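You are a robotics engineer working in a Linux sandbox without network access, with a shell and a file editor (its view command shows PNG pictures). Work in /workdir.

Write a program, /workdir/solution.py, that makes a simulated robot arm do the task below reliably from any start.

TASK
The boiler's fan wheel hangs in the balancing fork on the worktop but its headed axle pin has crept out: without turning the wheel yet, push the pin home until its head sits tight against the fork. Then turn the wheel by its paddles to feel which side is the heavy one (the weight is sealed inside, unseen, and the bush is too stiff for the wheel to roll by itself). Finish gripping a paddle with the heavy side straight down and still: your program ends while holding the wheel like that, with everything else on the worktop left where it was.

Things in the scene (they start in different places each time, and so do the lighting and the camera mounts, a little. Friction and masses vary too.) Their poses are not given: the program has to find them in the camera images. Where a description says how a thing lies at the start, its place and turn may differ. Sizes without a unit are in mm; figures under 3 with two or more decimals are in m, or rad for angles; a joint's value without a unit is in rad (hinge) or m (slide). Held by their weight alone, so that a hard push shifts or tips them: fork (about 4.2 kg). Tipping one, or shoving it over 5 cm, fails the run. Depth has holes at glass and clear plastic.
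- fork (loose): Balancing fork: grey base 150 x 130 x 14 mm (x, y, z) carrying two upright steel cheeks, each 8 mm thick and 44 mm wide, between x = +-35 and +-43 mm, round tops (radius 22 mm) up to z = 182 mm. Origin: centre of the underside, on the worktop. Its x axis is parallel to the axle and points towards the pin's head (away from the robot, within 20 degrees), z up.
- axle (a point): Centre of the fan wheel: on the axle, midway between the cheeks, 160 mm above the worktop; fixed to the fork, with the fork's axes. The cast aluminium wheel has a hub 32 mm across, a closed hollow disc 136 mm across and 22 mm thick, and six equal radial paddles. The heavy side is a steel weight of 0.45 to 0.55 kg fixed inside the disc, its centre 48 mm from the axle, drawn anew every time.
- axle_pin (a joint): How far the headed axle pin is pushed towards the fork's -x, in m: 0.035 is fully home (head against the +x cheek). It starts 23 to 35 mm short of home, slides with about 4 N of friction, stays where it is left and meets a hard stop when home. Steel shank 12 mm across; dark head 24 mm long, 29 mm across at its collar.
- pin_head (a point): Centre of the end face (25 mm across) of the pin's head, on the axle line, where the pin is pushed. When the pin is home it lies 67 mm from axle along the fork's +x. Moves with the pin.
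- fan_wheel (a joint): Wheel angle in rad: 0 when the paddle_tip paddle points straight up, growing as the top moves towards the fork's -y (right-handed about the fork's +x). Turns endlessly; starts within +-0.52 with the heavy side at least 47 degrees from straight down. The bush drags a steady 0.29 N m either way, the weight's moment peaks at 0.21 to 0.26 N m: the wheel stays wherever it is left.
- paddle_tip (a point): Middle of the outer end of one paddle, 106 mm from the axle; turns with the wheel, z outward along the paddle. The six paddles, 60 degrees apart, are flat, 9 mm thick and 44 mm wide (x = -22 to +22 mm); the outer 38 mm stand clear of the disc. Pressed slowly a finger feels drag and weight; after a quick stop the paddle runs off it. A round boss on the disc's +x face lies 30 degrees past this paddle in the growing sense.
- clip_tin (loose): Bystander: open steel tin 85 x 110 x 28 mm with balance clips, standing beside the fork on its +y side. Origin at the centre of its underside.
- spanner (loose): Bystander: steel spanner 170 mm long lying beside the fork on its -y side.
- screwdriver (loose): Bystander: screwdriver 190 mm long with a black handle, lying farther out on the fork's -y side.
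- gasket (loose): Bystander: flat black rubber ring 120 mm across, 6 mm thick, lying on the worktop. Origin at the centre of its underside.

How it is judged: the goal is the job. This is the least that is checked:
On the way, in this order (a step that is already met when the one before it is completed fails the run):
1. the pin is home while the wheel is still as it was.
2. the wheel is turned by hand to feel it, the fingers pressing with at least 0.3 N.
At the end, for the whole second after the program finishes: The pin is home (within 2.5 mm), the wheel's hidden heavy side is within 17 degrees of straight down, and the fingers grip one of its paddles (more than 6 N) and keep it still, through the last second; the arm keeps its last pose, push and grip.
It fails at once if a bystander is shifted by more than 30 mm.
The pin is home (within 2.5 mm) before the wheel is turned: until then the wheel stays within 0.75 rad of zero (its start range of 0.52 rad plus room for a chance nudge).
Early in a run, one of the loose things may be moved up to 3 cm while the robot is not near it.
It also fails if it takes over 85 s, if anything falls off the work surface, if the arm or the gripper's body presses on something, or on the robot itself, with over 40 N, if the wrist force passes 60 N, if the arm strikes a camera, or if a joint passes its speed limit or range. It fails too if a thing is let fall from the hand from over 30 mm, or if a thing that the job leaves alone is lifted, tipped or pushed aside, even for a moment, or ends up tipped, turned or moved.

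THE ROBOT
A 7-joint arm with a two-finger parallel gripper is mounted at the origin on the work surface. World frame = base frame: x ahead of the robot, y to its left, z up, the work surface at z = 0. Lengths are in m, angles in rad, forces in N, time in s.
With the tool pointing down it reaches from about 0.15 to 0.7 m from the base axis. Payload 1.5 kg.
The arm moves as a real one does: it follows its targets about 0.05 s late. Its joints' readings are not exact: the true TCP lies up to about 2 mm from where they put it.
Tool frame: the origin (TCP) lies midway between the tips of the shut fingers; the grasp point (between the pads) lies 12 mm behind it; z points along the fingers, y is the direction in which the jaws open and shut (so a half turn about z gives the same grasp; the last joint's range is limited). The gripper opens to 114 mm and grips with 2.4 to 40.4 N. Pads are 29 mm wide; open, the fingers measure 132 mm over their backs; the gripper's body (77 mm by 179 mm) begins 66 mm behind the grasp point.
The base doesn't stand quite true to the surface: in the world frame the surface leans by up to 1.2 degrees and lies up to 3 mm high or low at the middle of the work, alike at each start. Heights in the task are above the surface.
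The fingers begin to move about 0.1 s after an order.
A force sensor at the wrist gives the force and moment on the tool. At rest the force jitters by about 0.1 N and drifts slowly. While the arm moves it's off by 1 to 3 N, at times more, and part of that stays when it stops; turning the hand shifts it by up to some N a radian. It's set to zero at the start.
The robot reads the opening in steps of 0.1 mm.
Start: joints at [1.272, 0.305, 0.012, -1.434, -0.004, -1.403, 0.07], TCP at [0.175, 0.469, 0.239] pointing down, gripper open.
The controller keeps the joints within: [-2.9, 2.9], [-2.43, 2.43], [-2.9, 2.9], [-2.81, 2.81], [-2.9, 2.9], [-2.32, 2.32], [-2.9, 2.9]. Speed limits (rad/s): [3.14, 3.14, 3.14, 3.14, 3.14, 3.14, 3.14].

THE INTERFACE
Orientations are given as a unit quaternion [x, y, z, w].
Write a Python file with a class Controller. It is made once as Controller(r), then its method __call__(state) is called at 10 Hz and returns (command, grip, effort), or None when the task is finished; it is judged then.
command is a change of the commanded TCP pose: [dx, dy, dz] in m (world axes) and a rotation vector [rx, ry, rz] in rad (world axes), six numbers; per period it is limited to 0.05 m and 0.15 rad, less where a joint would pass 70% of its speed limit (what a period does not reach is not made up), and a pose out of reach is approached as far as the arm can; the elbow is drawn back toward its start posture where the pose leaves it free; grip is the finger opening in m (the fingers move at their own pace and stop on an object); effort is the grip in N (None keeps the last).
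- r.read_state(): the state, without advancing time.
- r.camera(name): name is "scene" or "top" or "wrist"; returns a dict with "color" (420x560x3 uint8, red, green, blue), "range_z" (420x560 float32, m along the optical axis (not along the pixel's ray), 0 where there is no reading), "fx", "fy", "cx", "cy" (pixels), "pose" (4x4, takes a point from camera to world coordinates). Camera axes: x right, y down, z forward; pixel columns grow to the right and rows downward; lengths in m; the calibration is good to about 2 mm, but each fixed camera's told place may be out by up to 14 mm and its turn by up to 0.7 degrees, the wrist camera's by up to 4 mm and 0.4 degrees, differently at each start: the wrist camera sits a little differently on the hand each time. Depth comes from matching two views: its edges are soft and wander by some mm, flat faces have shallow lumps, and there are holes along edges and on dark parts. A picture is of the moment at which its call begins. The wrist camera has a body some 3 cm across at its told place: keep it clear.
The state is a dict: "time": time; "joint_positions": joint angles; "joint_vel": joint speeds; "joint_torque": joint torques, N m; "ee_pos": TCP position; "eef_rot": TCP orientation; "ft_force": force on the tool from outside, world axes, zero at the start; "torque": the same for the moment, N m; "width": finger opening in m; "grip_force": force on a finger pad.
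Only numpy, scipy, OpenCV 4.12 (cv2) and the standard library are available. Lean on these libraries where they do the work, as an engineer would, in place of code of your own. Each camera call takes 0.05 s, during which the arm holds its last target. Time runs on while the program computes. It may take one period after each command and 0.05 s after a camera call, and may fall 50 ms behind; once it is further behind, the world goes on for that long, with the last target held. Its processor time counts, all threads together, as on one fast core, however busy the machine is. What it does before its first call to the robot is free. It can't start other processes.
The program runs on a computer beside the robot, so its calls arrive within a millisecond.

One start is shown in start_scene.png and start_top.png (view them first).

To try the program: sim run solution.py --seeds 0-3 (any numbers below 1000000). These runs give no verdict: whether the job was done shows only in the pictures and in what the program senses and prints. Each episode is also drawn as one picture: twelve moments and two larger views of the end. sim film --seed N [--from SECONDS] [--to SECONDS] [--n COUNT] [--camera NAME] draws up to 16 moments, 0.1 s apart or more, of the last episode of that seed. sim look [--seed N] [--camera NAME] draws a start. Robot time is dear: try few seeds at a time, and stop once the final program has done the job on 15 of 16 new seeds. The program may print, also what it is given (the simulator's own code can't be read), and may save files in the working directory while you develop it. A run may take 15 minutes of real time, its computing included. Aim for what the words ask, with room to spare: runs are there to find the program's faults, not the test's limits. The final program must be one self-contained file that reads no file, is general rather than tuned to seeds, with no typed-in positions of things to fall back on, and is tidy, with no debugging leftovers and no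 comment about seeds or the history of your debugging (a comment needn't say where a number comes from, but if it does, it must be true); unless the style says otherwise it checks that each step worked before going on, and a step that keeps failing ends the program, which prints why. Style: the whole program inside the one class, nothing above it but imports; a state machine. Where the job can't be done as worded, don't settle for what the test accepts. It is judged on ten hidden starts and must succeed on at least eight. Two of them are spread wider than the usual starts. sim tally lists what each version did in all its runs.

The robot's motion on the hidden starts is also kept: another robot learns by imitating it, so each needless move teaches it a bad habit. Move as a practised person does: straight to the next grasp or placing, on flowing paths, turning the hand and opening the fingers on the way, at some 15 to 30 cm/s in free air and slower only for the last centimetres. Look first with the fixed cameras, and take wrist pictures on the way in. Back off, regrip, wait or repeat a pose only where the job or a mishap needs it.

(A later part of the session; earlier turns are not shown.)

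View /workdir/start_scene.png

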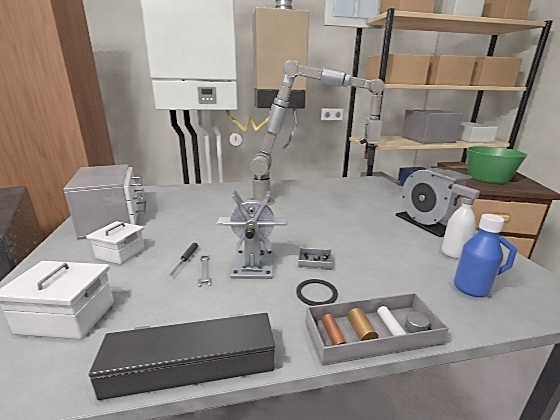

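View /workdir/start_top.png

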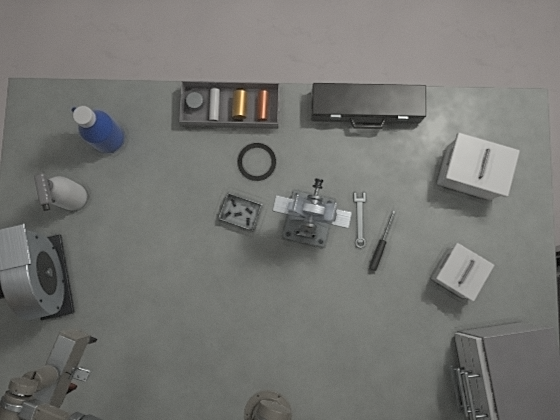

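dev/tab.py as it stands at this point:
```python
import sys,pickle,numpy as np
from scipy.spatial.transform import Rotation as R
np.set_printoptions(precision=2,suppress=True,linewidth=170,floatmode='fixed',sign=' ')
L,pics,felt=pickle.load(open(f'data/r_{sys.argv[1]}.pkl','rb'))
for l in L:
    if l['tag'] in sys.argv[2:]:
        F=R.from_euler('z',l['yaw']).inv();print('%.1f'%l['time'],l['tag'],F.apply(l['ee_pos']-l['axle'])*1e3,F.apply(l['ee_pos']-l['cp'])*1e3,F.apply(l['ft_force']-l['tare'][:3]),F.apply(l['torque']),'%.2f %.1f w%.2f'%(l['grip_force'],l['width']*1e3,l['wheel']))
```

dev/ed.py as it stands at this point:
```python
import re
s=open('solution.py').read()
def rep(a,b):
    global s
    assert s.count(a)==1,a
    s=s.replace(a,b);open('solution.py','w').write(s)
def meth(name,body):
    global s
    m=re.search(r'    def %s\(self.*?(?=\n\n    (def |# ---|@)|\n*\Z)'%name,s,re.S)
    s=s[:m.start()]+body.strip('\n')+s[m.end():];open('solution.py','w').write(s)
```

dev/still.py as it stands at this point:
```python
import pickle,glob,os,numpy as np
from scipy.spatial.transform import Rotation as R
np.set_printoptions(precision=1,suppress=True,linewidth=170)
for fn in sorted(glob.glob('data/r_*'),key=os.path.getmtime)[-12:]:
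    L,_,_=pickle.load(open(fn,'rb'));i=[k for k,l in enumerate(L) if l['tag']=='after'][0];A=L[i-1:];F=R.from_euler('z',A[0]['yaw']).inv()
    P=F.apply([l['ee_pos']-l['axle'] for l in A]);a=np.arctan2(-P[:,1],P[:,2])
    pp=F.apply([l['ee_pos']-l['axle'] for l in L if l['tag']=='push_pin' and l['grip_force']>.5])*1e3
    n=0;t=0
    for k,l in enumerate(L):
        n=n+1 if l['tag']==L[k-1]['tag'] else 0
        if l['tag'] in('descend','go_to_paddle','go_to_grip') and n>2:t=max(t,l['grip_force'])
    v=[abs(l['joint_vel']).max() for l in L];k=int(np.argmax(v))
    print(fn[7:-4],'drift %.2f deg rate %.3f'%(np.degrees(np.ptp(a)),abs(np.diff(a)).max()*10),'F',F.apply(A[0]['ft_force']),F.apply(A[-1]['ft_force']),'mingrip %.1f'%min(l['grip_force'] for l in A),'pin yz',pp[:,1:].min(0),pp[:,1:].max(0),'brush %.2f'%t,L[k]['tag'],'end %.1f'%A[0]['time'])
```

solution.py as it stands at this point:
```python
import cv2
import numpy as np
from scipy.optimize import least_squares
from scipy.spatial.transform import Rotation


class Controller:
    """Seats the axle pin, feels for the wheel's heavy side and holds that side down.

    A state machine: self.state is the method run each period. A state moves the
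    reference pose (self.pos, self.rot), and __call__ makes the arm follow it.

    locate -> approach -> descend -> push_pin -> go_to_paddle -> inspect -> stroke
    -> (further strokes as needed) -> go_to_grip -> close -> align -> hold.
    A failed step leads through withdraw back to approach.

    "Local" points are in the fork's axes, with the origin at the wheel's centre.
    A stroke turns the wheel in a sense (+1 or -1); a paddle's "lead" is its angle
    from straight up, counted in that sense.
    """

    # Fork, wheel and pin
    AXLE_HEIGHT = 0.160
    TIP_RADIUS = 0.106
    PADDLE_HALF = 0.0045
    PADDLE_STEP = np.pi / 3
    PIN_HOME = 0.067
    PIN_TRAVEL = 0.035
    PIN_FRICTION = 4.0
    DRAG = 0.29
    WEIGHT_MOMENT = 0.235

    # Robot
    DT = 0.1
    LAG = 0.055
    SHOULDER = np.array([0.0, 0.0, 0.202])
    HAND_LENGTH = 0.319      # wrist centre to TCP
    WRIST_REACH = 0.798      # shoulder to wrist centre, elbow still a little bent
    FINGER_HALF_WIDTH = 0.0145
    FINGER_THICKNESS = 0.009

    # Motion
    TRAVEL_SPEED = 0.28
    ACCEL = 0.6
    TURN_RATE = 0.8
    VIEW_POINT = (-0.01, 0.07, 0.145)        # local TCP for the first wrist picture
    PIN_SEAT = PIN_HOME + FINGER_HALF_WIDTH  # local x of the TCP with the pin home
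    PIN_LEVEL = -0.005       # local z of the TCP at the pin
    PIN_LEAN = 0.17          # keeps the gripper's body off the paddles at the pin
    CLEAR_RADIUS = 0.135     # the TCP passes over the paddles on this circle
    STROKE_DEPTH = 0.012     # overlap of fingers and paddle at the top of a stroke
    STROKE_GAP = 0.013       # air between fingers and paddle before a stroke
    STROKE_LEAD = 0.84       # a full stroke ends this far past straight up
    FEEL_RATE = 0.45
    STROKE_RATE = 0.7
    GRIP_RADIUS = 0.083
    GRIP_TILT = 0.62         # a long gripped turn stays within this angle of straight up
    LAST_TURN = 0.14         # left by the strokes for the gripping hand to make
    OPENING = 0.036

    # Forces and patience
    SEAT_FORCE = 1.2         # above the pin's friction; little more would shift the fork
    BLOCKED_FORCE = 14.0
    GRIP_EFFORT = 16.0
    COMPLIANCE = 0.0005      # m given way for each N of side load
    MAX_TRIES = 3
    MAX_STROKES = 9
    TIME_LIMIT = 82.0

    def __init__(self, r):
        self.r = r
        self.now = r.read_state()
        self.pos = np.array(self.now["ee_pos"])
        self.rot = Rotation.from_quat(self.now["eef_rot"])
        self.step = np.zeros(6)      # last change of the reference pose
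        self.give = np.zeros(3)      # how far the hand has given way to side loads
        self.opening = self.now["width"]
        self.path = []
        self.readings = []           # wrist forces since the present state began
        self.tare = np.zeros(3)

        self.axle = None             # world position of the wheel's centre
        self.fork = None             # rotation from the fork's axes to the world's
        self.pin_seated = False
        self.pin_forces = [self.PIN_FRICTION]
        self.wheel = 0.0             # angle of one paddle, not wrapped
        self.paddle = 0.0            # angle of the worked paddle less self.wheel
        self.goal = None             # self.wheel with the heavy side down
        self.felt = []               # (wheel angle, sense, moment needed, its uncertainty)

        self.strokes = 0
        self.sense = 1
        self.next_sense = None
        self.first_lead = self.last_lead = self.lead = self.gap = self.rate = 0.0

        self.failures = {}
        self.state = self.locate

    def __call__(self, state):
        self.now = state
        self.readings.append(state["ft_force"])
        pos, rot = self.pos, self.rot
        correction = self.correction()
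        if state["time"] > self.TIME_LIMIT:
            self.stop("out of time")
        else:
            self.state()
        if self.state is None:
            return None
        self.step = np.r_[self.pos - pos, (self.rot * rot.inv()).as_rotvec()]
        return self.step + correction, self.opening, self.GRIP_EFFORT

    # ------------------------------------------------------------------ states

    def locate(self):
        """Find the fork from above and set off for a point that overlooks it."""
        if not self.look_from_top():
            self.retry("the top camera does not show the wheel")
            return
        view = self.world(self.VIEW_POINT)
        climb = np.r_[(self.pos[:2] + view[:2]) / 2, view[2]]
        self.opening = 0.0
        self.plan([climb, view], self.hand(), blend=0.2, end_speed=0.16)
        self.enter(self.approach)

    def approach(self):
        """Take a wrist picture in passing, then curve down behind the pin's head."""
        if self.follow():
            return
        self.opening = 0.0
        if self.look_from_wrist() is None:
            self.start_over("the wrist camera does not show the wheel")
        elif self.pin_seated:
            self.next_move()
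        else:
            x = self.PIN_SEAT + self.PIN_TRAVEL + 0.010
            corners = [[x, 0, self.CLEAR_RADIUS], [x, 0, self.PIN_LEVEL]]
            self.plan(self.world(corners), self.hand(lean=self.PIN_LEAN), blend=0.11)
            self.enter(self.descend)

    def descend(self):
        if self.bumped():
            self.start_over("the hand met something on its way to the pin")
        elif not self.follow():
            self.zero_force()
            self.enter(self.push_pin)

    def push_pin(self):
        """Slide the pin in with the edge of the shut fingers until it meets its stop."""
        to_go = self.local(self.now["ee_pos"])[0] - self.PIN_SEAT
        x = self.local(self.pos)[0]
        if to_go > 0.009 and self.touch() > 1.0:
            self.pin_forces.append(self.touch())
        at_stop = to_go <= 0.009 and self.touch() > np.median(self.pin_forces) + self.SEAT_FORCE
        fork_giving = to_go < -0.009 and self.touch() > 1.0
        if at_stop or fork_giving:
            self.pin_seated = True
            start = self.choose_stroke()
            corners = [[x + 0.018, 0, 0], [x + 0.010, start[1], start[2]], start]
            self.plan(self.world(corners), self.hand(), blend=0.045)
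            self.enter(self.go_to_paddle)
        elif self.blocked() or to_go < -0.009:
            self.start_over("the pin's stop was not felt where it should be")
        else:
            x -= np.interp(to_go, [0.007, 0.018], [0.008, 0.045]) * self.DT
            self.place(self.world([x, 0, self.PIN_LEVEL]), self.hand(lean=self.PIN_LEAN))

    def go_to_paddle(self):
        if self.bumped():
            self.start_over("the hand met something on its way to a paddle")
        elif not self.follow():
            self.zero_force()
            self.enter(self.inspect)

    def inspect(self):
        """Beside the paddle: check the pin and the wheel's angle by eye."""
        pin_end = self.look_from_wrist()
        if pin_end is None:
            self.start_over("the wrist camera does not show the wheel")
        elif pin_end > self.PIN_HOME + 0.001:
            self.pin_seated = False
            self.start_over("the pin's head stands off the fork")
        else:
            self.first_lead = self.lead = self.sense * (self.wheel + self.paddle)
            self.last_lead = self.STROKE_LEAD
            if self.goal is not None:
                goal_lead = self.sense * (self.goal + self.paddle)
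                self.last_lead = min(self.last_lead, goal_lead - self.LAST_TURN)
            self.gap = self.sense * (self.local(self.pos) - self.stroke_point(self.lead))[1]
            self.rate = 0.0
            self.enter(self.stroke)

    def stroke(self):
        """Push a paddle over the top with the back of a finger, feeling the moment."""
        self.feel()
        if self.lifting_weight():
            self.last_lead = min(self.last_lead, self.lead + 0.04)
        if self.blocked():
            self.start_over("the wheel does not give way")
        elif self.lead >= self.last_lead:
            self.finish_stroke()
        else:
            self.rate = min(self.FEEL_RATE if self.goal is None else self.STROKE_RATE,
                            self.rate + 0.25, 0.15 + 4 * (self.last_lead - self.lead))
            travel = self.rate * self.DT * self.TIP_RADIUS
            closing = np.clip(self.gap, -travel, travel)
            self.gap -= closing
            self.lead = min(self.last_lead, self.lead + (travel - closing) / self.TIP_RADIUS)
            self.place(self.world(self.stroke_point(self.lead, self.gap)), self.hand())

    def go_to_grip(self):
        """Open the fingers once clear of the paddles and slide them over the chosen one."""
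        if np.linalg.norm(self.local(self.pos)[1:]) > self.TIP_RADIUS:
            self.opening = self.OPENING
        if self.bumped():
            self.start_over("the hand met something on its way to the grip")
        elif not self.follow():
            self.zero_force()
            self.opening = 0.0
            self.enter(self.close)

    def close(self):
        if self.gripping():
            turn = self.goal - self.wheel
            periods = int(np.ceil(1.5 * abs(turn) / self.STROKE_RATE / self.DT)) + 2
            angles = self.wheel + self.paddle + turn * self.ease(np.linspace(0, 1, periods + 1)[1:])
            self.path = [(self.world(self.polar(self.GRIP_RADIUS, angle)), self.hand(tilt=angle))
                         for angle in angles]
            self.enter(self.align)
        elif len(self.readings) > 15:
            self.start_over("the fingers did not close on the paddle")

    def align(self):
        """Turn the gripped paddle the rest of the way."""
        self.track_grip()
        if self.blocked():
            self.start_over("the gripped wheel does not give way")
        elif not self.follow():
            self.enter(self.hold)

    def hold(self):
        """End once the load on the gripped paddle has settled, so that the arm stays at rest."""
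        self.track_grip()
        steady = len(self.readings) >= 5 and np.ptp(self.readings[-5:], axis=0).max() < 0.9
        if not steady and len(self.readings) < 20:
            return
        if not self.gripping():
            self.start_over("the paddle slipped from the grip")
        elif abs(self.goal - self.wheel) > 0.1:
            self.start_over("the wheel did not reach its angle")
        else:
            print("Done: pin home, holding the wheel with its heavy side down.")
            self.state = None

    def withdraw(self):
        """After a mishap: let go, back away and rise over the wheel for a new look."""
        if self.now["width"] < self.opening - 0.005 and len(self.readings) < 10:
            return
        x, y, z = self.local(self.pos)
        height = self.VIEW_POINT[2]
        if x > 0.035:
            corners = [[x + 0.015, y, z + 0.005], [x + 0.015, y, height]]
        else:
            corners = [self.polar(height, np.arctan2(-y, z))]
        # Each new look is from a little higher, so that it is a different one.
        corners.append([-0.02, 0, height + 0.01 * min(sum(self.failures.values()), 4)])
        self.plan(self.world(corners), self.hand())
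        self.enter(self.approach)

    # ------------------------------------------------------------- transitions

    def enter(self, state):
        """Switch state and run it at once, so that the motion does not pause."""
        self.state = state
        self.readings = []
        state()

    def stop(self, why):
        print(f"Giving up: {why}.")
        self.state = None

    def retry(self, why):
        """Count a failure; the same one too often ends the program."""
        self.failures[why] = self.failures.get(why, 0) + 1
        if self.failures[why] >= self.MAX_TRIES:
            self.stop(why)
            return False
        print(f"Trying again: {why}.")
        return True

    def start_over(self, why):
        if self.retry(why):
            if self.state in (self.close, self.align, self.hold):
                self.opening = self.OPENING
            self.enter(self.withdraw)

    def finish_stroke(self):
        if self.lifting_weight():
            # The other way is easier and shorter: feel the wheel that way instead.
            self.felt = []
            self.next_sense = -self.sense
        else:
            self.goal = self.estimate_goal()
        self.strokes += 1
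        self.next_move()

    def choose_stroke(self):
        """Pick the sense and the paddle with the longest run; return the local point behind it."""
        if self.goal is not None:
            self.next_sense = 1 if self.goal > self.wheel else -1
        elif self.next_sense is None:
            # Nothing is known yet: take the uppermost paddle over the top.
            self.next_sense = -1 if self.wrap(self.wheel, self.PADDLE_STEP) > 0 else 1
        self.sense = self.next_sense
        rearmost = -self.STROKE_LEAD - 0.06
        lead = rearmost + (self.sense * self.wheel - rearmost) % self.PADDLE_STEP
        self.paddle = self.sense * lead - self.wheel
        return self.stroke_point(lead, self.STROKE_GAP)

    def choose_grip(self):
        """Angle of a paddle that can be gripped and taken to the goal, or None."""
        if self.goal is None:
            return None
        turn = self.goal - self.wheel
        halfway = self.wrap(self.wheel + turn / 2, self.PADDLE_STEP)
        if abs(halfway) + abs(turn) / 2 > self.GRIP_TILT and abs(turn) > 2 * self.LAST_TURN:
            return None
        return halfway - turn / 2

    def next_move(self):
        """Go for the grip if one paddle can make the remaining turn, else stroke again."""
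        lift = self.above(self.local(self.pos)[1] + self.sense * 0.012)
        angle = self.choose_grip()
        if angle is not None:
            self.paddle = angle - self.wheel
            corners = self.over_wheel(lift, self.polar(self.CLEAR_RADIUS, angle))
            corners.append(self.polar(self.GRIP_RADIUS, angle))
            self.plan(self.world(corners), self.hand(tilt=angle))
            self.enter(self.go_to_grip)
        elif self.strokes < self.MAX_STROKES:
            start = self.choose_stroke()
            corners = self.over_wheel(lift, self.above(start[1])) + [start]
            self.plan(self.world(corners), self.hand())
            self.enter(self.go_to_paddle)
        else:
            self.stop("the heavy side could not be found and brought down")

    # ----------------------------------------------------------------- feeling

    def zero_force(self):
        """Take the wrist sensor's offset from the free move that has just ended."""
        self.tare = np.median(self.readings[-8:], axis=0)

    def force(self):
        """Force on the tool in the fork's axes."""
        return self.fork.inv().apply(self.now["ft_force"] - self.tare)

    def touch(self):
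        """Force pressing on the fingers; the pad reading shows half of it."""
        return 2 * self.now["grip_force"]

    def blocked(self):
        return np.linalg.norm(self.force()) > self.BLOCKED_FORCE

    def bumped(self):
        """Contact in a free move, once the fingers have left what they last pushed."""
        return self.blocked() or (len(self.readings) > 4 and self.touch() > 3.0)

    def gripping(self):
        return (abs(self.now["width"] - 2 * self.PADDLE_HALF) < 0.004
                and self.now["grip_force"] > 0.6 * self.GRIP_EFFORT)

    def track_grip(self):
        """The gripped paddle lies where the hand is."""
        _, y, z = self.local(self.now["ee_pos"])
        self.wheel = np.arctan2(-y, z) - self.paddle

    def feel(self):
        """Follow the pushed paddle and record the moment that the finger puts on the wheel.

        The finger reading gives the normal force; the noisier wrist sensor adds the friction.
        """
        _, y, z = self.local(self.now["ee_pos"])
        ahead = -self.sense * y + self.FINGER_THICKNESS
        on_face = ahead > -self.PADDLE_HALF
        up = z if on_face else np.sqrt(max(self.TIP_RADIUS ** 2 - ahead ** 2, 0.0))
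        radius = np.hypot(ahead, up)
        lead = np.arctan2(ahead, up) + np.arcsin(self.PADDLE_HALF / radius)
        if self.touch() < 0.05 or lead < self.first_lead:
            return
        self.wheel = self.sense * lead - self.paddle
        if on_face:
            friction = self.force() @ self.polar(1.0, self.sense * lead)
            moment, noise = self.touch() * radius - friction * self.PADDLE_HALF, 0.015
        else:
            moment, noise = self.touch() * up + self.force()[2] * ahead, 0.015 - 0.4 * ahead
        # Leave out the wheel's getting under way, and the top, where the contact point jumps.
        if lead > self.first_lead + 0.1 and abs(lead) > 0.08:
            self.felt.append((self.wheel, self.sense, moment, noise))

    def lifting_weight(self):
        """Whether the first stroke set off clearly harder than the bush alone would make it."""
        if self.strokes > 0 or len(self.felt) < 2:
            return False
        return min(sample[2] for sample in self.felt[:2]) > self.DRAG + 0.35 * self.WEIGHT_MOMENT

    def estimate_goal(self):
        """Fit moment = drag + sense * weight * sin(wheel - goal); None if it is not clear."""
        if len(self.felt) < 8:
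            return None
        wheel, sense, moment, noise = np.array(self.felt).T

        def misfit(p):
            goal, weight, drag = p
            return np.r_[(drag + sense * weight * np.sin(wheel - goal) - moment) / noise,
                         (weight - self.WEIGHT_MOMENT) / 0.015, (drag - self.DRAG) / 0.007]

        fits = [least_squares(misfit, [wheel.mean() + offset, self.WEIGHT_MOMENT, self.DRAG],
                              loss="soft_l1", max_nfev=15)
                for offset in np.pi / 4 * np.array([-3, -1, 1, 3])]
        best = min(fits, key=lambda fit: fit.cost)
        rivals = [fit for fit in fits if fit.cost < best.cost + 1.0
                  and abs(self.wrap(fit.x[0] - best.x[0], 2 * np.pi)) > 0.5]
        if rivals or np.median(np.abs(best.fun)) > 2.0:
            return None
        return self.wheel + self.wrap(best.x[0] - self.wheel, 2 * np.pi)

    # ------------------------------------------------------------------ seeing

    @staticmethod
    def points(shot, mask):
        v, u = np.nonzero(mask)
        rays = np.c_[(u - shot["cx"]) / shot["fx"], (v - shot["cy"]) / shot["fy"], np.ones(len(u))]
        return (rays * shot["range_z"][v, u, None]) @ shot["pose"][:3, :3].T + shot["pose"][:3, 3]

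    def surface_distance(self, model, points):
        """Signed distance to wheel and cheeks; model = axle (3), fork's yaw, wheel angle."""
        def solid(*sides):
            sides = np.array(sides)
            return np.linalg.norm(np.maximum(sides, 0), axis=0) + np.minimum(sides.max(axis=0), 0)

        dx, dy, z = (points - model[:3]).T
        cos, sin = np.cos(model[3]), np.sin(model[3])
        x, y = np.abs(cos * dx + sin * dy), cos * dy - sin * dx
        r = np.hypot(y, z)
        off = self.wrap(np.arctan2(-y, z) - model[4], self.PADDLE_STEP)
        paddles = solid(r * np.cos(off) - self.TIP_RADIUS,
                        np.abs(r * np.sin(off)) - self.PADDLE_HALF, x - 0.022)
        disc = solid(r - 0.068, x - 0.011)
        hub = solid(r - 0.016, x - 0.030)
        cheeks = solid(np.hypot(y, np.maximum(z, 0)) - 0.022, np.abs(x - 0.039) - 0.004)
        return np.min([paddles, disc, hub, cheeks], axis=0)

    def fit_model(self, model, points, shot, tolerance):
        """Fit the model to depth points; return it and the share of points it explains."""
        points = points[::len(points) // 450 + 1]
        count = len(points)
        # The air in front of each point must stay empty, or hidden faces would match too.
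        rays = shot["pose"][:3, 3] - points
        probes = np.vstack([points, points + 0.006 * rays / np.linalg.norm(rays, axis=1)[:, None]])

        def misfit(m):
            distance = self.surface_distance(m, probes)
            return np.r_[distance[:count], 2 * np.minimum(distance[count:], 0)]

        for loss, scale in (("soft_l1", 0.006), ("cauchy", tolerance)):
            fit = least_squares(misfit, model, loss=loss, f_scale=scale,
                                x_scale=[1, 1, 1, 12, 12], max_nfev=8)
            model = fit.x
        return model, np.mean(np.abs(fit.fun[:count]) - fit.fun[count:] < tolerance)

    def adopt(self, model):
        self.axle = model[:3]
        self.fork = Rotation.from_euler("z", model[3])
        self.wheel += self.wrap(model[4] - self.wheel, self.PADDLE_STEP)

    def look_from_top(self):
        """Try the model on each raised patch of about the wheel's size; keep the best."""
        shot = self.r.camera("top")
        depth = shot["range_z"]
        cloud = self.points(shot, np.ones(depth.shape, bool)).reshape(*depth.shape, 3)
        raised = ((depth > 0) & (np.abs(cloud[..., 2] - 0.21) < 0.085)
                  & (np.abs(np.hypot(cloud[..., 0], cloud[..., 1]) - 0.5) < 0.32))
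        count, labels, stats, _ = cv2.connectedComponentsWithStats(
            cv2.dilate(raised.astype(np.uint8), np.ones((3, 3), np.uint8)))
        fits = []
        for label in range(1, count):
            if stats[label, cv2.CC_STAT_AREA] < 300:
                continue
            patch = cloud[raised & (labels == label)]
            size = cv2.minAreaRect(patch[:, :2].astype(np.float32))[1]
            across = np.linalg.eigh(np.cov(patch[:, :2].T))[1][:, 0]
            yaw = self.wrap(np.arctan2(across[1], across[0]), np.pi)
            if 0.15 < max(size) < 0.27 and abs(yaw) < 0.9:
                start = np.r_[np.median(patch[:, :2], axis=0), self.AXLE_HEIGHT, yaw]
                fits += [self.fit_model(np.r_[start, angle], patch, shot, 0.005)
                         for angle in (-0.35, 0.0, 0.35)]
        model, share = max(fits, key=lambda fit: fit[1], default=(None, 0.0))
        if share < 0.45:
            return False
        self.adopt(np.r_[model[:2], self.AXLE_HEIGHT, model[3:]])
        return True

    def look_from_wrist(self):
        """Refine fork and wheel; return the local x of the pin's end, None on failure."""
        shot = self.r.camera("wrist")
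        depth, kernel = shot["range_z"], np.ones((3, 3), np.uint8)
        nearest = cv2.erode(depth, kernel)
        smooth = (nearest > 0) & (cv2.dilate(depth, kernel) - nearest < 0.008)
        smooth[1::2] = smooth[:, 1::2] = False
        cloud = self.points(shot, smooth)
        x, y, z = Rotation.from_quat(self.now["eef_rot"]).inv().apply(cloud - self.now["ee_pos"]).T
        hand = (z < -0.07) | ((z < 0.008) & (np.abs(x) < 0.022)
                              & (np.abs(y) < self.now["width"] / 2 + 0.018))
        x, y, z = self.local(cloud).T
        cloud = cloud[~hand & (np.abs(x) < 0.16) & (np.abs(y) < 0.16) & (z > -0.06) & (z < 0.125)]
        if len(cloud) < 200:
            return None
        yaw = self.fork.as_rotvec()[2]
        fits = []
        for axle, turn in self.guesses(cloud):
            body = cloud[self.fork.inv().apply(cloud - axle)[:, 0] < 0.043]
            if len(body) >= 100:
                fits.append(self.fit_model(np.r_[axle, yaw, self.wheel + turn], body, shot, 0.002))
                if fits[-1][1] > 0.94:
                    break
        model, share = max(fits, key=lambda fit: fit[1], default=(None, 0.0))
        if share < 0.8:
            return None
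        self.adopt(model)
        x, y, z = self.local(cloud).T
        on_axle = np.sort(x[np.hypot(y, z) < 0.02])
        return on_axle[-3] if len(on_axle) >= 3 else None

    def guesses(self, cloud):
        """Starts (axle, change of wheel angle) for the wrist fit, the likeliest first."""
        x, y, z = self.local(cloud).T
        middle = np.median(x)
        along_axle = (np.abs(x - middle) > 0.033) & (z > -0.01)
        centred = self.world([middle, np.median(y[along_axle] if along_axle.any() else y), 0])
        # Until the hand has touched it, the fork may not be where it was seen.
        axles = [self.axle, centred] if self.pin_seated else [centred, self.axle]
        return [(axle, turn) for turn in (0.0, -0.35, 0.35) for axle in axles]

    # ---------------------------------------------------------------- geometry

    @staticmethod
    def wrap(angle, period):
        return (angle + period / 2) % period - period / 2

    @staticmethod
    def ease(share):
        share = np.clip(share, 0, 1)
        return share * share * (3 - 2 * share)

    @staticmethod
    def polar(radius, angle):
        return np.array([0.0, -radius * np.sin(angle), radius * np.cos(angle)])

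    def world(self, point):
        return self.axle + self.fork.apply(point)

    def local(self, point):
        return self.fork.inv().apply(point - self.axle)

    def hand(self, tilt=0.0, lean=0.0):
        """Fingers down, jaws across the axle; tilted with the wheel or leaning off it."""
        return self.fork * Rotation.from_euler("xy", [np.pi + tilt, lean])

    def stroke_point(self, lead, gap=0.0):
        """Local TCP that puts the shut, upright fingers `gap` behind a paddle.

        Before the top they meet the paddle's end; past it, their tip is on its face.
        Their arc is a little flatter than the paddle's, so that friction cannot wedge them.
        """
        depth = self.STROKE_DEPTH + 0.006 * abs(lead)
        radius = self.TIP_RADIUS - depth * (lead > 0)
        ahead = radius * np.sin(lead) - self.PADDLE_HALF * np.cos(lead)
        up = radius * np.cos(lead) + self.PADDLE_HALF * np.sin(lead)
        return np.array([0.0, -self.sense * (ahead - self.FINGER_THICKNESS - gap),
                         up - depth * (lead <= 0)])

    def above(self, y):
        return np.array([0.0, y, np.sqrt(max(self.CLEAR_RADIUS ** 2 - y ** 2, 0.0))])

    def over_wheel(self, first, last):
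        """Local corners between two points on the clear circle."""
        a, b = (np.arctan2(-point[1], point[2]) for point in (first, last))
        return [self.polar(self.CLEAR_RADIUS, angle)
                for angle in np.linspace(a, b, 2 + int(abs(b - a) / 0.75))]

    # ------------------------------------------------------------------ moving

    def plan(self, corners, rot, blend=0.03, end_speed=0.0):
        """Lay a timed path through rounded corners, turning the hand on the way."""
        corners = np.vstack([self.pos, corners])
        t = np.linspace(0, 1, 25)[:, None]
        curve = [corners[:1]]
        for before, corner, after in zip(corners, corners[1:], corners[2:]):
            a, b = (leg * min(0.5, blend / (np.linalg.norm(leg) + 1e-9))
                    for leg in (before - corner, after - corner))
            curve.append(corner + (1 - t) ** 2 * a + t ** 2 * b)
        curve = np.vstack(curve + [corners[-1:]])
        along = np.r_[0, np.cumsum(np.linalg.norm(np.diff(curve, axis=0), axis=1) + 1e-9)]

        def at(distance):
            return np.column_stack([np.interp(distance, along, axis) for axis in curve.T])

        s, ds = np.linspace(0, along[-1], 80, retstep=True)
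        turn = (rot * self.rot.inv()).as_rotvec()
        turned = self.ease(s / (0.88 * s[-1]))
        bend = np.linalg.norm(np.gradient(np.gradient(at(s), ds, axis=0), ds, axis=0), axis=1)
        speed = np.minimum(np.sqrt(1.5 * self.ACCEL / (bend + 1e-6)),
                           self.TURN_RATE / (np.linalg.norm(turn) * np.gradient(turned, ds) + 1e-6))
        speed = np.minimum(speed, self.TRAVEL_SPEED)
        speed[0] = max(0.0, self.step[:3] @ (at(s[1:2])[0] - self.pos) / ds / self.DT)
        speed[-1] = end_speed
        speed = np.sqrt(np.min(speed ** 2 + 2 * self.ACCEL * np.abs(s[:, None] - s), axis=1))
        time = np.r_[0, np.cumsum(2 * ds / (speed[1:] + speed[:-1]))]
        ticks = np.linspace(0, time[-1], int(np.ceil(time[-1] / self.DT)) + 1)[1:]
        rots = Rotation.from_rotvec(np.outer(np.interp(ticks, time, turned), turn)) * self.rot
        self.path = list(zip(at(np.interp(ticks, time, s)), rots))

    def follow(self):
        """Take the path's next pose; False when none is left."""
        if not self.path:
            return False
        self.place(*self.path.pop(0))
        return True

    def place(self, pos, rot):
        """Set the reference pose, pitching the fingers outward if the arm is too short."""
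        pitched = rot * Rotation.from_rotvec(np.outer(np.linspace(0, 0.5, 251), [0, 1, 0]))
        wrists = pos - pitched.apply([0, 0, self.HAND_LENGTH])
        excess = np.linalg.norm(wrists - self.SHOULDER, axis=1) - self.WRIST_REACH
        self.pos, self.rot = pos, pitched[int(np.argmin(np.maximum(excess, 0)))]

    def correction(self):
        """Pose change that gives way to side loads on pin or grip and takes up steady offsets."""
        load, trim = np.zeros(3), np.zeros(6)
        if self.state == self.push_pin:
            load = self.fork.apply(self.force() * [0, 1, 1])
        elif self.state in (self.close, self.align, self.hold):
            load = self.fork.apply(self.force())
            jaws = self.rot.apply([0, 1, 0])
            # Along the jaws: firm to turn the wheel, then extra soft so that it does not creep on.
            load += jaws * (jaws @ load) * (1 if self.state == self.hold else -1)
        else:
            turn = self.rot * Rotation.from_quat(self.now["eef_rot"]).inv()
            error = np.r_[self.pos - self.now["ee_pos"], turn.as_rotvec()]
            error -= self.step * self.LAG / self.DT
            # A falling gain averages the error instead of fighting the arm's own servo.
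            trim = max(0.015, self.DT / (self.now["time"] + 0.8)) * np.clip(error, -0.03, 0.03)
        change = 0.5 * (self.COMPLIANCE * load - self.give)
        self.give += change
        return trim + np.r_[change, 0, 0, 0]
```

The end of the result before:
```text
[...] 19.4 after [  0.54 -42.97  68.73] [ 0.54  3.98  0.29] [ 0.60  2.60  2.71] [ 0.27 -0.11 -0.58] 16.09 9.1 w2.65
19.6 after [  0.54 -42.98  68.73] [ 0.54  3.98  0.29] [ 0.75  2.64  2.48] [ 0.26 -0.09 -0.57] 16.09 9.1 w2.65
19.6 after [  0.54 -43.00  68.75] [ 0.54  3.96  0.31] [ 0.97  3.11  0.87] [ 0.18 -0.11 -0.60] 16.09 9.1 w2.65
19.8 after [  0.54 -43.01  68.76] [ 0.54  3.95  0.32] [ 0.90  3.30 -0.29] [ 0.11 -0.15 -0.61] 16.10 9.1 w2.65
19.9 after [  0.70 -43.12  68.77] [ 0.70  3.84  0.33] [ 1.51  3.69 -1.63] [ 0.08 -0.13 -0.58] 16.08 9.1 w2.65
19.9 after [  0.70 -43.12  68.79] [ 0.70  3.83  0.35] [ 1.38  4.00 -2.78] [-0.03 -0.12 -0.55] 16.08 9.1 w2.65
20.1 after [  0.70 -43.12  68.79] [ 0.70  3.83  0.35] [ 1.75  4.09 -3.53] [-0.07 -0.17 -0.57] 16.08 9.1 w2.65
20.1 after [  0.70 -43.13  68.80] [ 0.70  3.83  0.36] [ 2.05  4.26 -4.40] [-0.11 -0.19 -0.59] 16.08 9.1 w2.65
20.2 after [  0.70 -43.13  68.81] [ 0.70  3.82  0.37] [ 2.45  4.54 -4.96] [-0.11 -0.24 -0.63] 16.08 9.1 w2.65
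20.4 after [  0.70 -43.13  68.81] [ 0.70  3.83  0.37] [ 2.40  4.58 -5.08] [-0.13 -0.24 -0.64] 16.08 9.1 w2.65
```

```bash
cd /workdir; python3 dev/tab.py 4042041 close align hold after; cat > dev/trim.py <<'E'
import pickle,glob,os,numpy as np
from scipy.spatial.transform import Rotation as R
np.set_printoptions(precision=1,suppress=True,linewidth=190,floatmode='fixed',sign=' ')
for fn in sorted(glob.glob('data/r_*'),key=os.path.getmtime)[-12:]:
    L,_,_=pickle.load(open(fn,'rb'));T=np.zeros(6);step=np.zeros(6);off=[]
    for k,l in enumerate(L):
        if k:step=np.r_[l['cp']-L[k-1]['cp'],(R.from_quat(l['cq'])*R.from_quat(L[k-1]['cq']).inv()).as_rotvec()]
        e=np.r_[l['cp']-l['ee_pos'],(R.from_quat(l['cq'])*R.from_quat(l['eef_rot']).inv()).as_rotvec()]-step*.55
        if l['tag'] not in('push_pin','close','align','hold','after'):T+=max(.015,.1/(l['time']+.8))*e.clip(-.03,.03)
        if l['tag'] in('stroke','go_to_paddle','go_to_grip'):off.append(T+e)
        if l['tag']=='hold':eh=e
    print(fn[7:-4],'trim',T*1e3,'needed',np.mean(off,0)*1e3,'err at end',eh*1e3,e[:3]*1e3)
E
python3 dev/trim.py
```

```text
17.2 close [-0.12 27.19 79.10] [-0.12 -1.64  1.26] [-0.23 -0.19 -0.15] [ 0.22  0.04 -0.01] 0.00 36.0 w2.79
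17.4 close [  0.26  28.24  78.73] [ 0.26 -0.59  0.90] [-0.02 -0.38 -0.08] [ 0.23  0.04 -0.01] 0.00 29.1 w2.79
17.4 close [  1.51  31.07  78.30] [ 1.51  2.24  0.47] [ 0.75  0.39 -2.43] [-0.08  0.01  0.00] 2.76 18.3 w2.79
17.6 close [  1.29  27.57  79.04] [ 1.29 -1.26  1.21] [ 1.57  3.21  9.42] [ 0.22 -0.20  0.07] 16.00 9.0 w2.81
17.6 align [  1.28  27.76  79.05] [ 1.28 -0.25  0.92] [ 2.22 -2.39  0.17] [-0.49 -0.45  0.15] 16.04 9.0 w2.80
17.8 align [  1.26  28.04  78.98] [ 1.26  2.10  0.14] [ 2.42 -1.66  0.24] [-0.53 -0.49  0.17] 16.49 9.3 w2.80
17.9 align [  1.26  28.00  79.06] [ 1.26  4.76 -0.62] [ 0.79 -0.96  2.00] [-0.52 -0.17  0.01] 16.95 9.7 w2.80
17.9 align [  1.29  24.74  80.22] [ 1.29  4.23 -0.21] [ 0.50 -0.48  3.97] [-0.47 -0.16 -0.01] 16.65 9.6 w2.84
18.1 align [  1.34  21.09  81.37] [ 1.34  2.70  0.43] [ 1.77 -0.55  2.20] [-0.34 -0.33  0.09] 16.19 9.4 w2.89
18.1 align [  1.34  20.06  81.67] [ 1.34  2.52  0.54] [ 1.53 -0.42  1.37] [-0.35 -0.33  0.05] 16.30 9.4 w2.90
18.2 hold [  1.34  19.46  81.82] [ 1.34  1.92  0.70] [ 1.42 -0.26  2.36] [-0.34 -0.29  0.02] 16.24 9.4 w2.91
18.4 hold [  1.35  19.47  81.83] [ 1.35  1.93  0.70] [ 1.51 -0.30  1.61] [-0.34 -0.30  0.05] 16.26 9.4 w2.91
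18.4 hold [  1.34  19.47  81.83] [ 1.34  1.93  0.70] [ 1.39 -0.17  1.46] [-0.34 -0.28  0.02] 16.27 9.4 w2.91
18.6 hold [  1.34  19.47  81.83] [ 1.34  1.93  0.70] [ 1.39 -0.14  1.52] [-0.31 -0.28  0.02] 16.27 9.4 w2.91
18.6 hold [  1.34  19.30  81.87] [ 1.34  1.76  0.74] [ 1.43  0.17  1.44] [-0.28 -0.29  0.02] 16.23 9.4 w2.91
18.8 hold [  1.35  19.06  81.93] [ 1.35  1.52  0.80] [ 1.60  0.30  1.82] [-0.22 -0.32  0.06] 16.16 9.3 w2.91
18.9 after [  1.35  18.81  81.99] [ 1.35  1.28  0.86] [ 1.64  0.55  1.74] [-0.17 -0.36  0.07] 16.09 9.3 w2.91
18.9 after [  1.35  18.57  82.05] [ 1.35  1.03  0.92] [ 2.17  0.66  1.98] [-0.08 -0.39  0.08] 16.04 9.3 w2.91
19.1 after [  1.35  18.32  82.10] [ 1.35  0.78  0.98] [ 2.30  1.12  2.34] [-0.02 -0.43  0.10] 15.98 9.2 w2.91
19.1 after [  1.35  18.19  82.13] [ 1.35  0.65  1.00] [ 2.35  1.28  2.48] [-0.00 -0.42  0.11] 15.96 9.2 w2.91
19.2 after [  1.35  18.18  82.13] [ 1.35  0.65  1.00] [ 2.42  1.32  2.70] [ 0.01 -0.44  0.11] 15.96 9.2 w2.91
19.4 after [  1.35  18.18  82.13] [ 1.35  0.65  1.00] [ 2.55  1.33  2.89] [-0.00 -0.45  0.11] 15.95 9.2 w2.91
19.4 after [  1.34  18.18  82.13] [ 1.34  0.64  1.00] [ 2.46  1.29  2.98] [-0.00 -0.48  0.12] 15.95 9.2 w2.91
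19.6 after [  1.35  18.18  82.13] [ 1.35  0.64  1.00] [ 2.50  1.27  3.03] [ 0.02 -0.47  0.11] 15.94 9.2 w2.91
19.6 after [  1.34  18.17  82.13] [ 1.34  0.63  1.00] [ 2.57  1.39  3.18] [ 0.00 -0.48  0.11] 15.94 9.2 w2.91
19.8 after [  1.34  18.17  82.13] [ 1.34  0.63  1.00] [ 2.55  1.46  3.33] [ 0.02 -0.48  0.11] 15.94 9.2 w2.91
19.9 after [  1.34  18.17  82.13] [ 1.34  0.63  1.00] [ 2.68  1.40  3.31] [ 0.00 -0.51  0.12] 15.94 9.2 w2.91
19.9 after [  1.34  18.17  82.12] [ 1.34  0.63  1.00] [ 2.76  1.46  3.52] [ 0.02 -0.52  0.13] 15.94 9.2 w2.91
4058876 trim [-3.4  0.5 -1.9  3.0  3.7  4.7] needed [-3.5  0.1 -1.9  3.6  3.7  3.4] err at end [-0.9 -0.6  0.2  0.9  1.1 -1.8] [-0.9 -0.6  0.2]
4105526 trim [-3.4  0.4 -1.4  3.4  2.0  4.3] needed [-3.4 -0.1 -1.7  3.7  2.0  3.5] err at end [-0.5  1.3 -0.8  2.5  1.6  3.5] [-0.4  0.9 -0.8]
3924436 trim [-3.5  1.2 -3.2  2.2  4.3  6.0] needed [-2.9 -0.0 -2.8  2.3  3.2  3.6] err at end [-0.3  1.2  0.4  6.7  0.1  1.1] [-0.3  1.2  0.4]
4025026 trim [-3.1  1.2 -2.6  3.4  3.7  5.3] needed [-3.1  0.6 -2.6  3.9  3.6  4.2] err at end [-0.8 -0.2  0.1  1.7  0.6 -0.5] [-0.8 -0.2  0.0]
4140964 trim [-3.4  1.1 -1.8  2.2  3.4  6.4] needed [-3.4  0.7 -1.9  2.8  3.0  5.1] err at end [-0.6 -0.2 -1.1  1.2  1.6 -1.9] [-0.6 -0.2 -1.2]
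4139963 trim [-3.3  0.9 -1.5  3.1  2.2  5.1] needed [-3.3  0.3 -1.7  3.2  2.2  4.2] err at end [-0.4  0.4 -1.3  1.8 -0.3 -0.6] [-0.4  0.4 -1.4]
3868815 trim [-3.1  1.1 -2.2  3.7  3.1  5.9] needed [-3.1  0.6 -2.3  3.8  2.9  4.9] err at end [-0.3  0.1 -0.5  1.9 -1.1 -2.0] [-0.3  0.1 -0.5]
4222409 trim [-3.2  0.0 -2.0  2.3  3.6  2.8] needed [-3.2 -0.1 -2.2  2.9  3.5  2.5] err at end [-0.7 -1.2  0.4 -1.6  0.4 -0.1] [-0.7 -1.2  0.4]
4039440 trim [-3.2  1.2 -2.0  3.1  3.5  6.3] needed [-3.3  0.7 -2.3  3.3  3.9  5.0] err at end [-0.5 -0.1 -0.4  2.4 -0.9 -1.7] [-0.6 -0.2 -0.4]
4042041 trim [-3.6  1.0 -2.0  2.2  4.1  5.6] needed [-3.6  0.7 -2.0  2.5  3.7  5.0] err at end [-1.1 -1.7 -0.8 -0.5 -0.4 -4.1] [-1.2 -0.8 -1.0]
4244581 trim [-3.2  1.3 -2.7  3.7  4.0  5.4] needed [-3.3  0.8 -2.7  4.0  4.3  4.9] err at end [-1.3 -3.9 -0.3 -2.2 -0.4 -0.9] [-1.4 -3.6 -0.4]
4250680 trim [-3.4  1.5 -2.4  3.2  4.4  7.0] needed [-3.3  1.1 -2.2  3.7  3.9  5.7] err at end [ 0.4 -2.5  0.5  0.9 -1.0 -2.5] [ 0.4 -2.5  0.5]
```

```bash
cd /workdir; PYTHONPATH=dev python3 - <<'E'
from ed import *
rep('''        elif self.state in (self.close, self.align, self.hold):
            load = self.fork.apply(self.force())
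            jaws = self.rot.apply([0, 1, 0])
            # Along the jaws: firm to turn the wheel, then extra soft so that it does not creep on.
            load += jaws * (jaws @ load) * (1 if self.state == self.hold else -1)
''','''        elif self.state in (self.close, self.align):
            load = self.fork.apply(self.force())
            jaws = self.rot.apply([0, 1, 0])
            load -= jaws * (jaws @ load)
        elif self.state == self.hold:
            load = self.fork.apply(self.force())
''')
rep('''        elif not self.follow():
            self.enter(self.hold)
''','''        elif not self.follow():
            # Stay where the hand is, or the arm would creep on through its last millimetres.
            self.pos = np.array(self.now["ee_pos"])
            self.rot = Rotation.from_quat(self.now["eef_rot"])
            self.enter(self.hold)
''')
E
cat solution.py dev/wrap.py > dev/run.py; sim run dev/run.py --seeds 202-203 | grep -E "ran|peaks|Done|Try|Giv|rror|fail"; python3 dev/still.py | tail -2; python3 dev/an.py 2
```

```text
seed 202: ran (21.15 s)
  peaks (forces smoothed over 0.04 s; joint_speed as a share of its limit): {'wrist_N': 7.04, 'joint_speed': 0.39}
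    Done: pin home, holding the wheel with its heavy side down.
seed 203: ran (21.73 s, 0.08 s of it while the program computed)
  peaks (forces smoothed over 0.04 s; joint_speed as a share of its limit): {'wrist_N': 8.73, 'joint_speed': 0.55}
    Done: pin home, holding the wheel with its heavy side down.
4244581 drift 0.40 deg rate 0.017 F [-1.3  0.9  3.8] [-1.3 -1.7 -2.5] mingrip 16.1 pin yz [ 1.4 -9.5] [ 1.5 -7.2] brush 0.00 descend end 19.2
4042041 drift 0.01 deg rate 0.001 F [ 0.9 -1.1  0. ] [-0.6 -2.6 -2.9] mingrip 16.1 pin yz [ 0.9 -6.4] [ 1.1 -6.1] brush 0.00 go_to_grip end 18.6
4244581 r0.615 | used +2.6deg A0.228 D0.294 | free +2.5deg A0.230 D0.295 | wrist +7.7deg A0.235 D0.288 | seat 82.4 6.8N shift 1.1 q4 -0.35 q6 -1.92 grip 16.1 [7.9, 5.3, 8.2, 2.6, 2.0, 5.1, 4.4]
4042041 r0.435 | used +1.2deg A0.246 D0.293 | free +1.3deg A0.255 D0.299 | wrist -1.3deg A0.250 D0.291 | seat 83.3 6.3N shift 0.3 q4 -1.04 q6 -1.68 grip 16.1 [7.5, 3.9, 7.2, 2.7, 10.1, 4.0, 3.8]
```

```bash
cd /workdir; sim run dev/run.py --seeds 300-311 > dev/final.txt; grep -E "ran|peaks|Done|Try|Giv|rror|fail" dev/final.txt; grep " pin 0.06" dev/final.txt | awk '{print $2}' | sort | sed -n '1p;$p'; python3 dev/an.py 12; python3 dev/still.py; sim run solution.py --seeds 312-315; sim tally | tail -4; cp pics/film_*_315.png pics/b.png
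```

View /workdir/pics/b.png

```text
seed 300: ran (22.05 s)
  peaks (forces smoothed over 0.04 s; joint_speed as a share of its limit): {'wrist_N': 7.09, 'joint_speed': 0.57}
    Done: pin home, holding the wheel with its heavy side down.
seed 301: ran (16.95 s)
  peaks (forces smoothed over 0.04 s; joint_speed as a share of its limit): {'wrist_N': 7.7, 'joint_speed': 0.69}
    Done: pin home, holding the wheel with its heavy side down.
seed 302: ran (19.47 s, 0.07 s of it while the program computed)
  peaks (forces smoothed over 0.04 s; joint_speed as a share of its limit): {'wrist_N': 7.63, 'joint_speed': 0.28}
    Done: pin home, holding the wheel with its heavy side down.
seed 303: ran (23.41 s, 0.06 s of it while the program computed)
  peaks (forces smoothed over 0.04 s; joint_speed as a share of its limit): {'wrist_N': 7.82, 'joint_speed': 0.55}
    Done: pin home, holding the wheel with its heavy side down.
seed 304: ran (19.8 s)
  peaks (forces smoothed over 0.04 s; joint_speed as a share of its limit): {'wrist_N': 7.46, 'joint_speed': 0.43}
    Done: pin home, holding the wheel with its heavy side down.
seed 305: ran (19.52 s, 0.12 s of it while the program computed)
  peaks (forces smoothed over 0.04 s; joint_speed as a share of its limit): {'wrist_N': 6.6, 'joint_speed': 0.33}
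    Done: pin home, holding the wheel with its heavy side down.
seed 306: ran (17.2 s)
  peaks (forces smoothed over 0.04 s; joint_speed as a share of its limit): {'wrist_N': 6.1, 'joint_speed': 0.31}
    Done: pin home, holding the wheel with its heavy side down.
seed 307: ran (22.3 s, 0.05 s of it while the program computed)
  peaks (forces smoothed over 0.04 s; joint_speed as a share of its limit): {'wrist_N': 6.28, 'joint_speed': 0.35}
    Done: pin home, holding the wheel with its heavy side down.
seed 308: ran (20.6 s, 0.1 s of it while the program computed)
  peaks (forces smoothed over 0.04 s; joint_speed as a share of its limit): {'wrist_N': 7.92, 'joint_speed': 0.69}
    Done: pin home, holding the wheel with its heavy side down.
seed 309: ran (22.55 s)
  peaks (forces smoothed over 0.04 s; joint_speed as a share of its limit): {'wrist_N': 6.8, 'joint_speed': 0.41}
    Done: pin home, holding the wheel with its heavy side down.
seed 310: ran (23.2 s, 0.05 s of it while the program computed)
  peaks (forces smoothed over 0.04 s; joint_speed as a share of its limit): {'wrist_N': 7.15, 'joint_speed': 0.38}
    Done: pin home, holding the wheel with its heavy side down.
seed 311: ran (17.8 s)
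  peaks (forces smoothed over 0.04 s; joint_speed as a share of its limit): {'wrist_N': 6.66, 'joint_speed': 0.28}
    Done: pin home, holding the wheel with its heavy side down.
0.06348337040527816
0.06557056881861656
3917244 r0.606 | used -0.2deg A0.219 D0.295 | free +0.3deg A0.197 D0.275 | wrist +1.2deg A0.221 D0.294 | seat 82.2 6.1N shift 0.9 q4 -0.38 q6 -1.91 grip 16.0 [7.5, 2.5, 8.6, 2.5, 2.3, 7.8, 3.8]
4079419 r0.453 | used +1.5deg A0.239 D0.289 | free +1.6deg A0.243 D0.293 | wrist +0.7deg A0.238 D0.286 | seat 84.7 6.0N shift 0.3 q4 -0.93 q6 -1.73 grip 16.0 [8.5, 2.7, 8.7, 2.2, 6.3, 6.2, 3.1]
4104706 r0.557 | used +1.2deg A0.246 D0.298 | free +1.3deg A0.254 D0.304 | wrist -0.4deg A0.242 D0.294 | seat 82.2 6.3N shift 1.2 q4 -0.35 q6 -1.98 grip 16.0 [7.1, 4.9, 8.3, 2.3, 2.6, 4.7, 1.0]
4186157 r0.575 | used -0.1deg A0.247 D0.294 | free -0.5deg A0.260 D0.304 | wrist -5.1deg A0.241 D0.296 | seat 78.6 6.1N shift 0.5 q4 -0.35 q6 -1.95 grip 16.0 [7.8, 4.3, 8.3, 2.7, 1.7, 5.7, 3.0]
3872780 r0.610 | used -0.7deg A0.213 D0.293 | free +0.9deg A0.200 D0.282 | wrist +1.4deg A0.214 D0.293 | seat 77.3 6.2N shift 1.0 q4 -0.36 q6 -1.91 grip 16.0 [7.3, 3.8, 5.4, 3.1, 2.3, 3.8, 1.8]
4193971 r0.474 | used +1.6deg A0.234 D0.290 | free -0.4deg A0.216 D0.271 | wrist -1.0deg A0.234 D0.290 | seat 80.2 5.6N shift 0.5 q4 -0.83 q6 -1.78 grip 16.0 [6.4, 5.9, 6.9, 4.3, 9.6, 5.4, 4.4]
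4260934 r0.422 | used +0.7deg A0.223 D0.293 | free +5.2deg A0.210 D0.295 | wrist -9.6deg A0.224 D0.292 | seat 82.1 5.8N shift 0.5 q4 -1.06 q6 -1.68 grip 16.0 [5.8, 6.1, 6.0, 2.1, 9.5, 3.7, 2.3]
3947212 r0.477 | used +2.4deg A0.244 D0.288 | free +2.4deg A0.247 D0.289 | wrist +3.3deg A0.256 D0.293 | seat 77.7 5.7N shift 0.5 q4 -0.85 q6 -1.76 grip 16.0 [5.9, 4.6, 6.1, 2.4, 7.5, 4.1, 3.0]
4107331 r0.577 | used +0.1deg A0.241 D0.289 | free +0.8deg A0.248 D0.296 | wrist +1.3deg A0.245 D0.284 | seat 75.8 5.7N shift 0.7 q4 -0.37 q6 -1.94 grip 15.9 [8.0, 3.6, 8.3, 2.9, 3.3, 5.2, 3.9]
4055991 r0.511 | used -1.0deg A0.228 D0.296 | free -0.9deg A0.228 D0.297 | wrist -0.6deg A0.228 D0.294 | seat 79.3 5.6N shift 1.3 q4 -0.64 q6 -1.84 grip 16.0 [6.2, 5.2, 7.1, 2.2, 2.2, 3.8, 2.0]
3968789 r0.499 | used +0.5deg A0.240 D0.294 | free +0.1deg A0.244 D0.297 | wrist +2.4deg A0.245 D0.293 | seat 78.8 6.3N shift 0.3 q4 -0.70 q6 -1.82 grip 16.0 [6.6, 5.8, 7.4, 3.7, 8.5, 6.0, 3.2]
4241330 r0.433 | used +0.6deg A0.224 D0.293 | free +3.9deg A0.209 D0.292 | wrist +3.4deg A0.220 D0.293 | seat 80.3 5.7N shift 0.9 q4 -1.02 q6 -1.69 grip 16.0 [7.4, 5.6, 7.4, 3.1, 5.1, 4.8, 4.3]
3917244 drift 0.01 deg rate 0.001 F [-0.3 -2.4  1.3] [-3.6 -1.6  1.1] mingrip 16.0 pin yz [  4.4 -10.9] [ 5.1 -7.7] brush 0.00 descend end 14.4
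4079419 drift 0.06 deg rate 0.005 F [-0.5 -0.1  0. ] [-1.6 -2.7  0.6] mingrip 16.0 pin yz [ 1.9 -7.7] [ 2.  -7.1] brush 0.00 descend end 17.0
4104706 drift 0.01 deg rate 0.001 F [-0.3 -0.3  1.1] [-0.5  0.2 -0.4] mingrip 16.0 pin yz [ 1.1 -6.1] [ 1.2 -5.9] brush 0.00 descend end 19.6
4186157 drift 0.01 deg rate 0.001 F [-0.6  0.7  0.9] [-0.6  2.6 -1.1] mingrip 16.0 pin yz [  3. -11.] [ 3.4 -7.6] brush 0.00 descend end 20.9
3872780 drift 0.01 deg rate 0.001 F [-0.2 -1.   1.4] [-0.  -1.1 -0.8] mingrip 16.0 pin yz [ 4.3 -9. ] [ 5.5 -8. ] brush 0.00 go_to_paddle end 17.3
4193971 drift 0.47 deg rate 0.025 F [-0.8  0.2 -0.1] [-2.  -3.8  1.4] mingrip 16.0 pin yz [ 2.7 -6.4] [ 2.8 -6. ] brush 0.00 descend end 17.0
4260934 drift 0.37 deg rate 0.015 F [-0.5 -0.   0. ] [-1.1 -1.9 -1. ] mingrip 16.0 pin yz [ 0.9 -5.3] [ 1.  -5.1] brush 0.00 descend end 14.7
3947212 drift 0.02 deg rate 0.001 F [ 0.7 -0.6  0.5] [-1.  -1.7  2.4] mingrip 16.0 pin yz [ 2.2 -5.7] [ 2.4 -5.4] brush 0.00 descend end 19.8
4107331 drift 0.00 deg rate 0.001 F [-0.5 -2.1 -0.3] [-0.5 -2.9 -2.6] mingrip 15.9 pin yz [  4.3 -10.6] [ 4.5 -7.4] brush 0.00 descend end 18.1
4055991 drift 0.02 deg rate 0.002 F [-0.3  0.3 -0.8] [-0.8  1.9  0.2] mingrip 16.0 pin yz [ 2.5 -6.6] [ 2.7 -6.3] brush 0.00 descend end 20.1
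3968789 drift 0.03 deg rate 0.002 F [-0.1 -1.5 -0.9] [-0.4 -2.5 -2.7] mingrip 16.0 pin yz [ 2.4 -6.6] [ 2.5 -6.3] brush 0.00 descend end 20.7
4241330 drift 0.08 deg rate 0.002 F [-1.4 -2.2 -0.3] [-2.3 -3.5  1.3] mingrip 16.0 pin yz [ 2.3 -6.8] [ 2.5 -6.4] brush 0.00 descend end 15.3
seed 312: ran (17.5 s)
  peaks (forces smoothed over 0.04 s; joint_speed as a share of its limit): {'wrist_N': 7.27, 'joint_speed': 0.35}
  printed:
    Done: pin home, holding the wheel with its heavy side down.
seed 313: ran (20.25 s)
  peaks (forces smoothed over 0.04 s; joint_speed as a share of its limit): {'wrist_N': 7.49, 'joint_speed': 0.66}
  printed:
    Done: pin home, holding the wheel with its heavy side down.
seed 314: ran (20.71 s, 0.06 s of it while the program computed)
  peaks (forces smoothed over 0.04 s; joint_speed as a share of its limit): {'wrist_N': 7.86, 'joint_speed': 0.7}
  printed:
    Done: pin home, holding the wheel with its heavy side down.
seed 315: ran (16.92 s, 0.12 s of it while the program computed)
  peaks (forces smoothed over 0.04 s; joint_speed as a share of its limit): {'wrist_N': 6.46, 'joint_speed': 0.36}
  printed:
    Done: pin home, holding the wheel with its heavy side down.
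seed 312 drawn, picture: /workdir/pics/film_75_312.png
seed 313 drawn, picture: /workdir/pics/film_75_313.png
seed 314 drawn, picture: /workdir/pics/film_75_314.png
seed 315 drawn, picture: /workdir/pics/film_75_315.png
4 run
version 12, solution.py: 4 runs, on seeds 212-215; peak wrist force 8 N, highest fall 0 mm, largest shift of a thing to be left alone 0 mm
version 13, dev/run.py: 3 runs, on seeds 202-203,208; peak wrist force 8 N, highest fall 0 mm, largest shift of a thing to be left alone 0 mm
version 14, dev/run.py: 14 runs, on seeds 202-203,300-311; peak wrist force 9 N, highest fall 0 mm, largest shift of a thing to be left alone 0 mm
version 15, solution.py as it stands: 4 runs, on seeds 312-315; peak wrist force 8 N, highest fall 0 mm, largest shift of a thing to be left alone 0 mm
```

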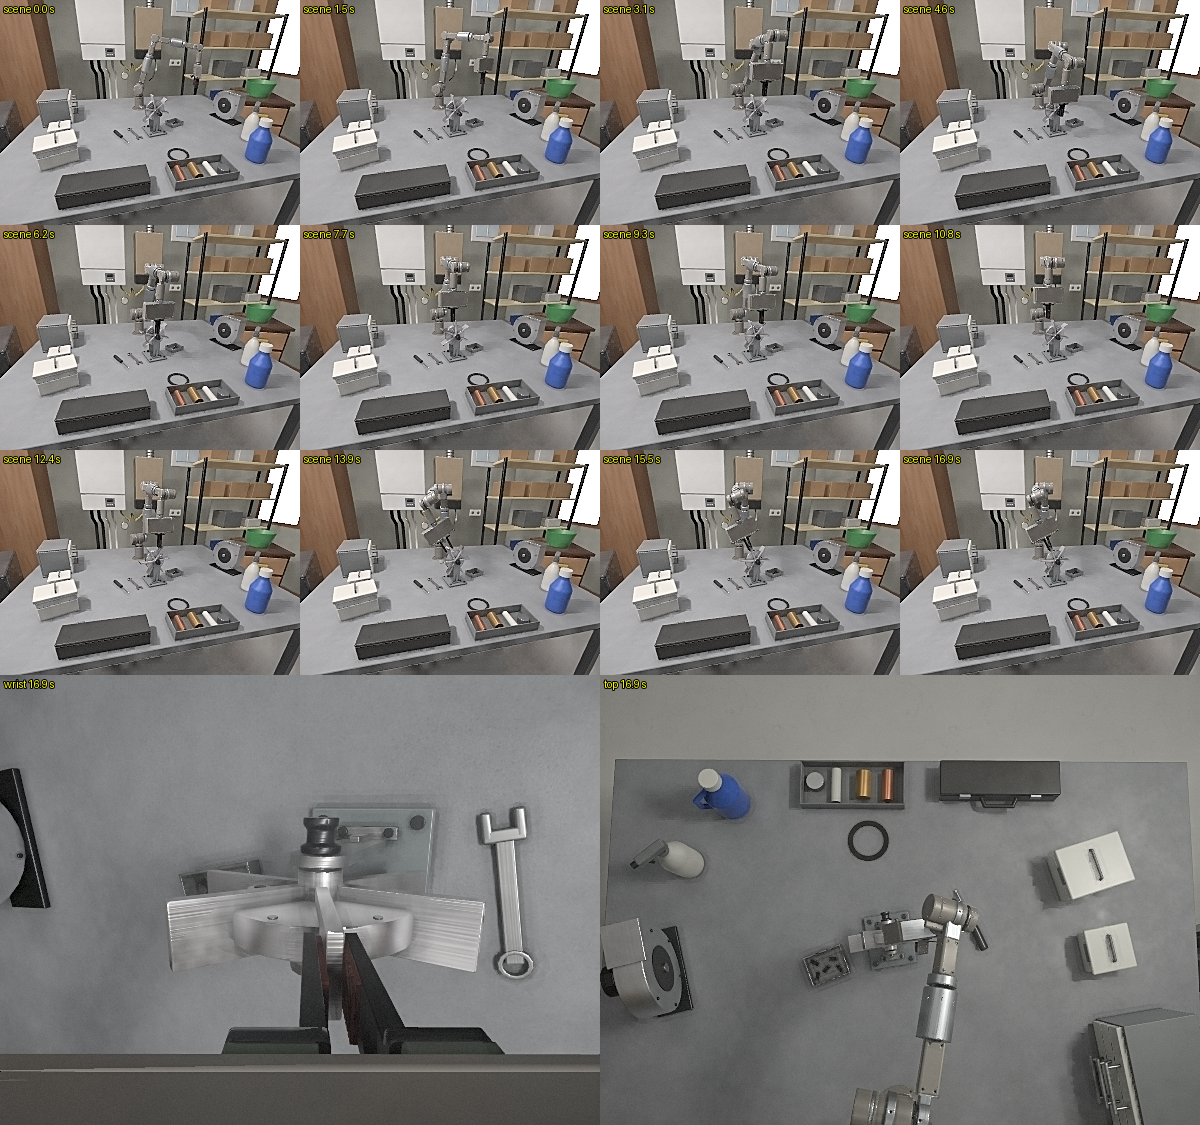

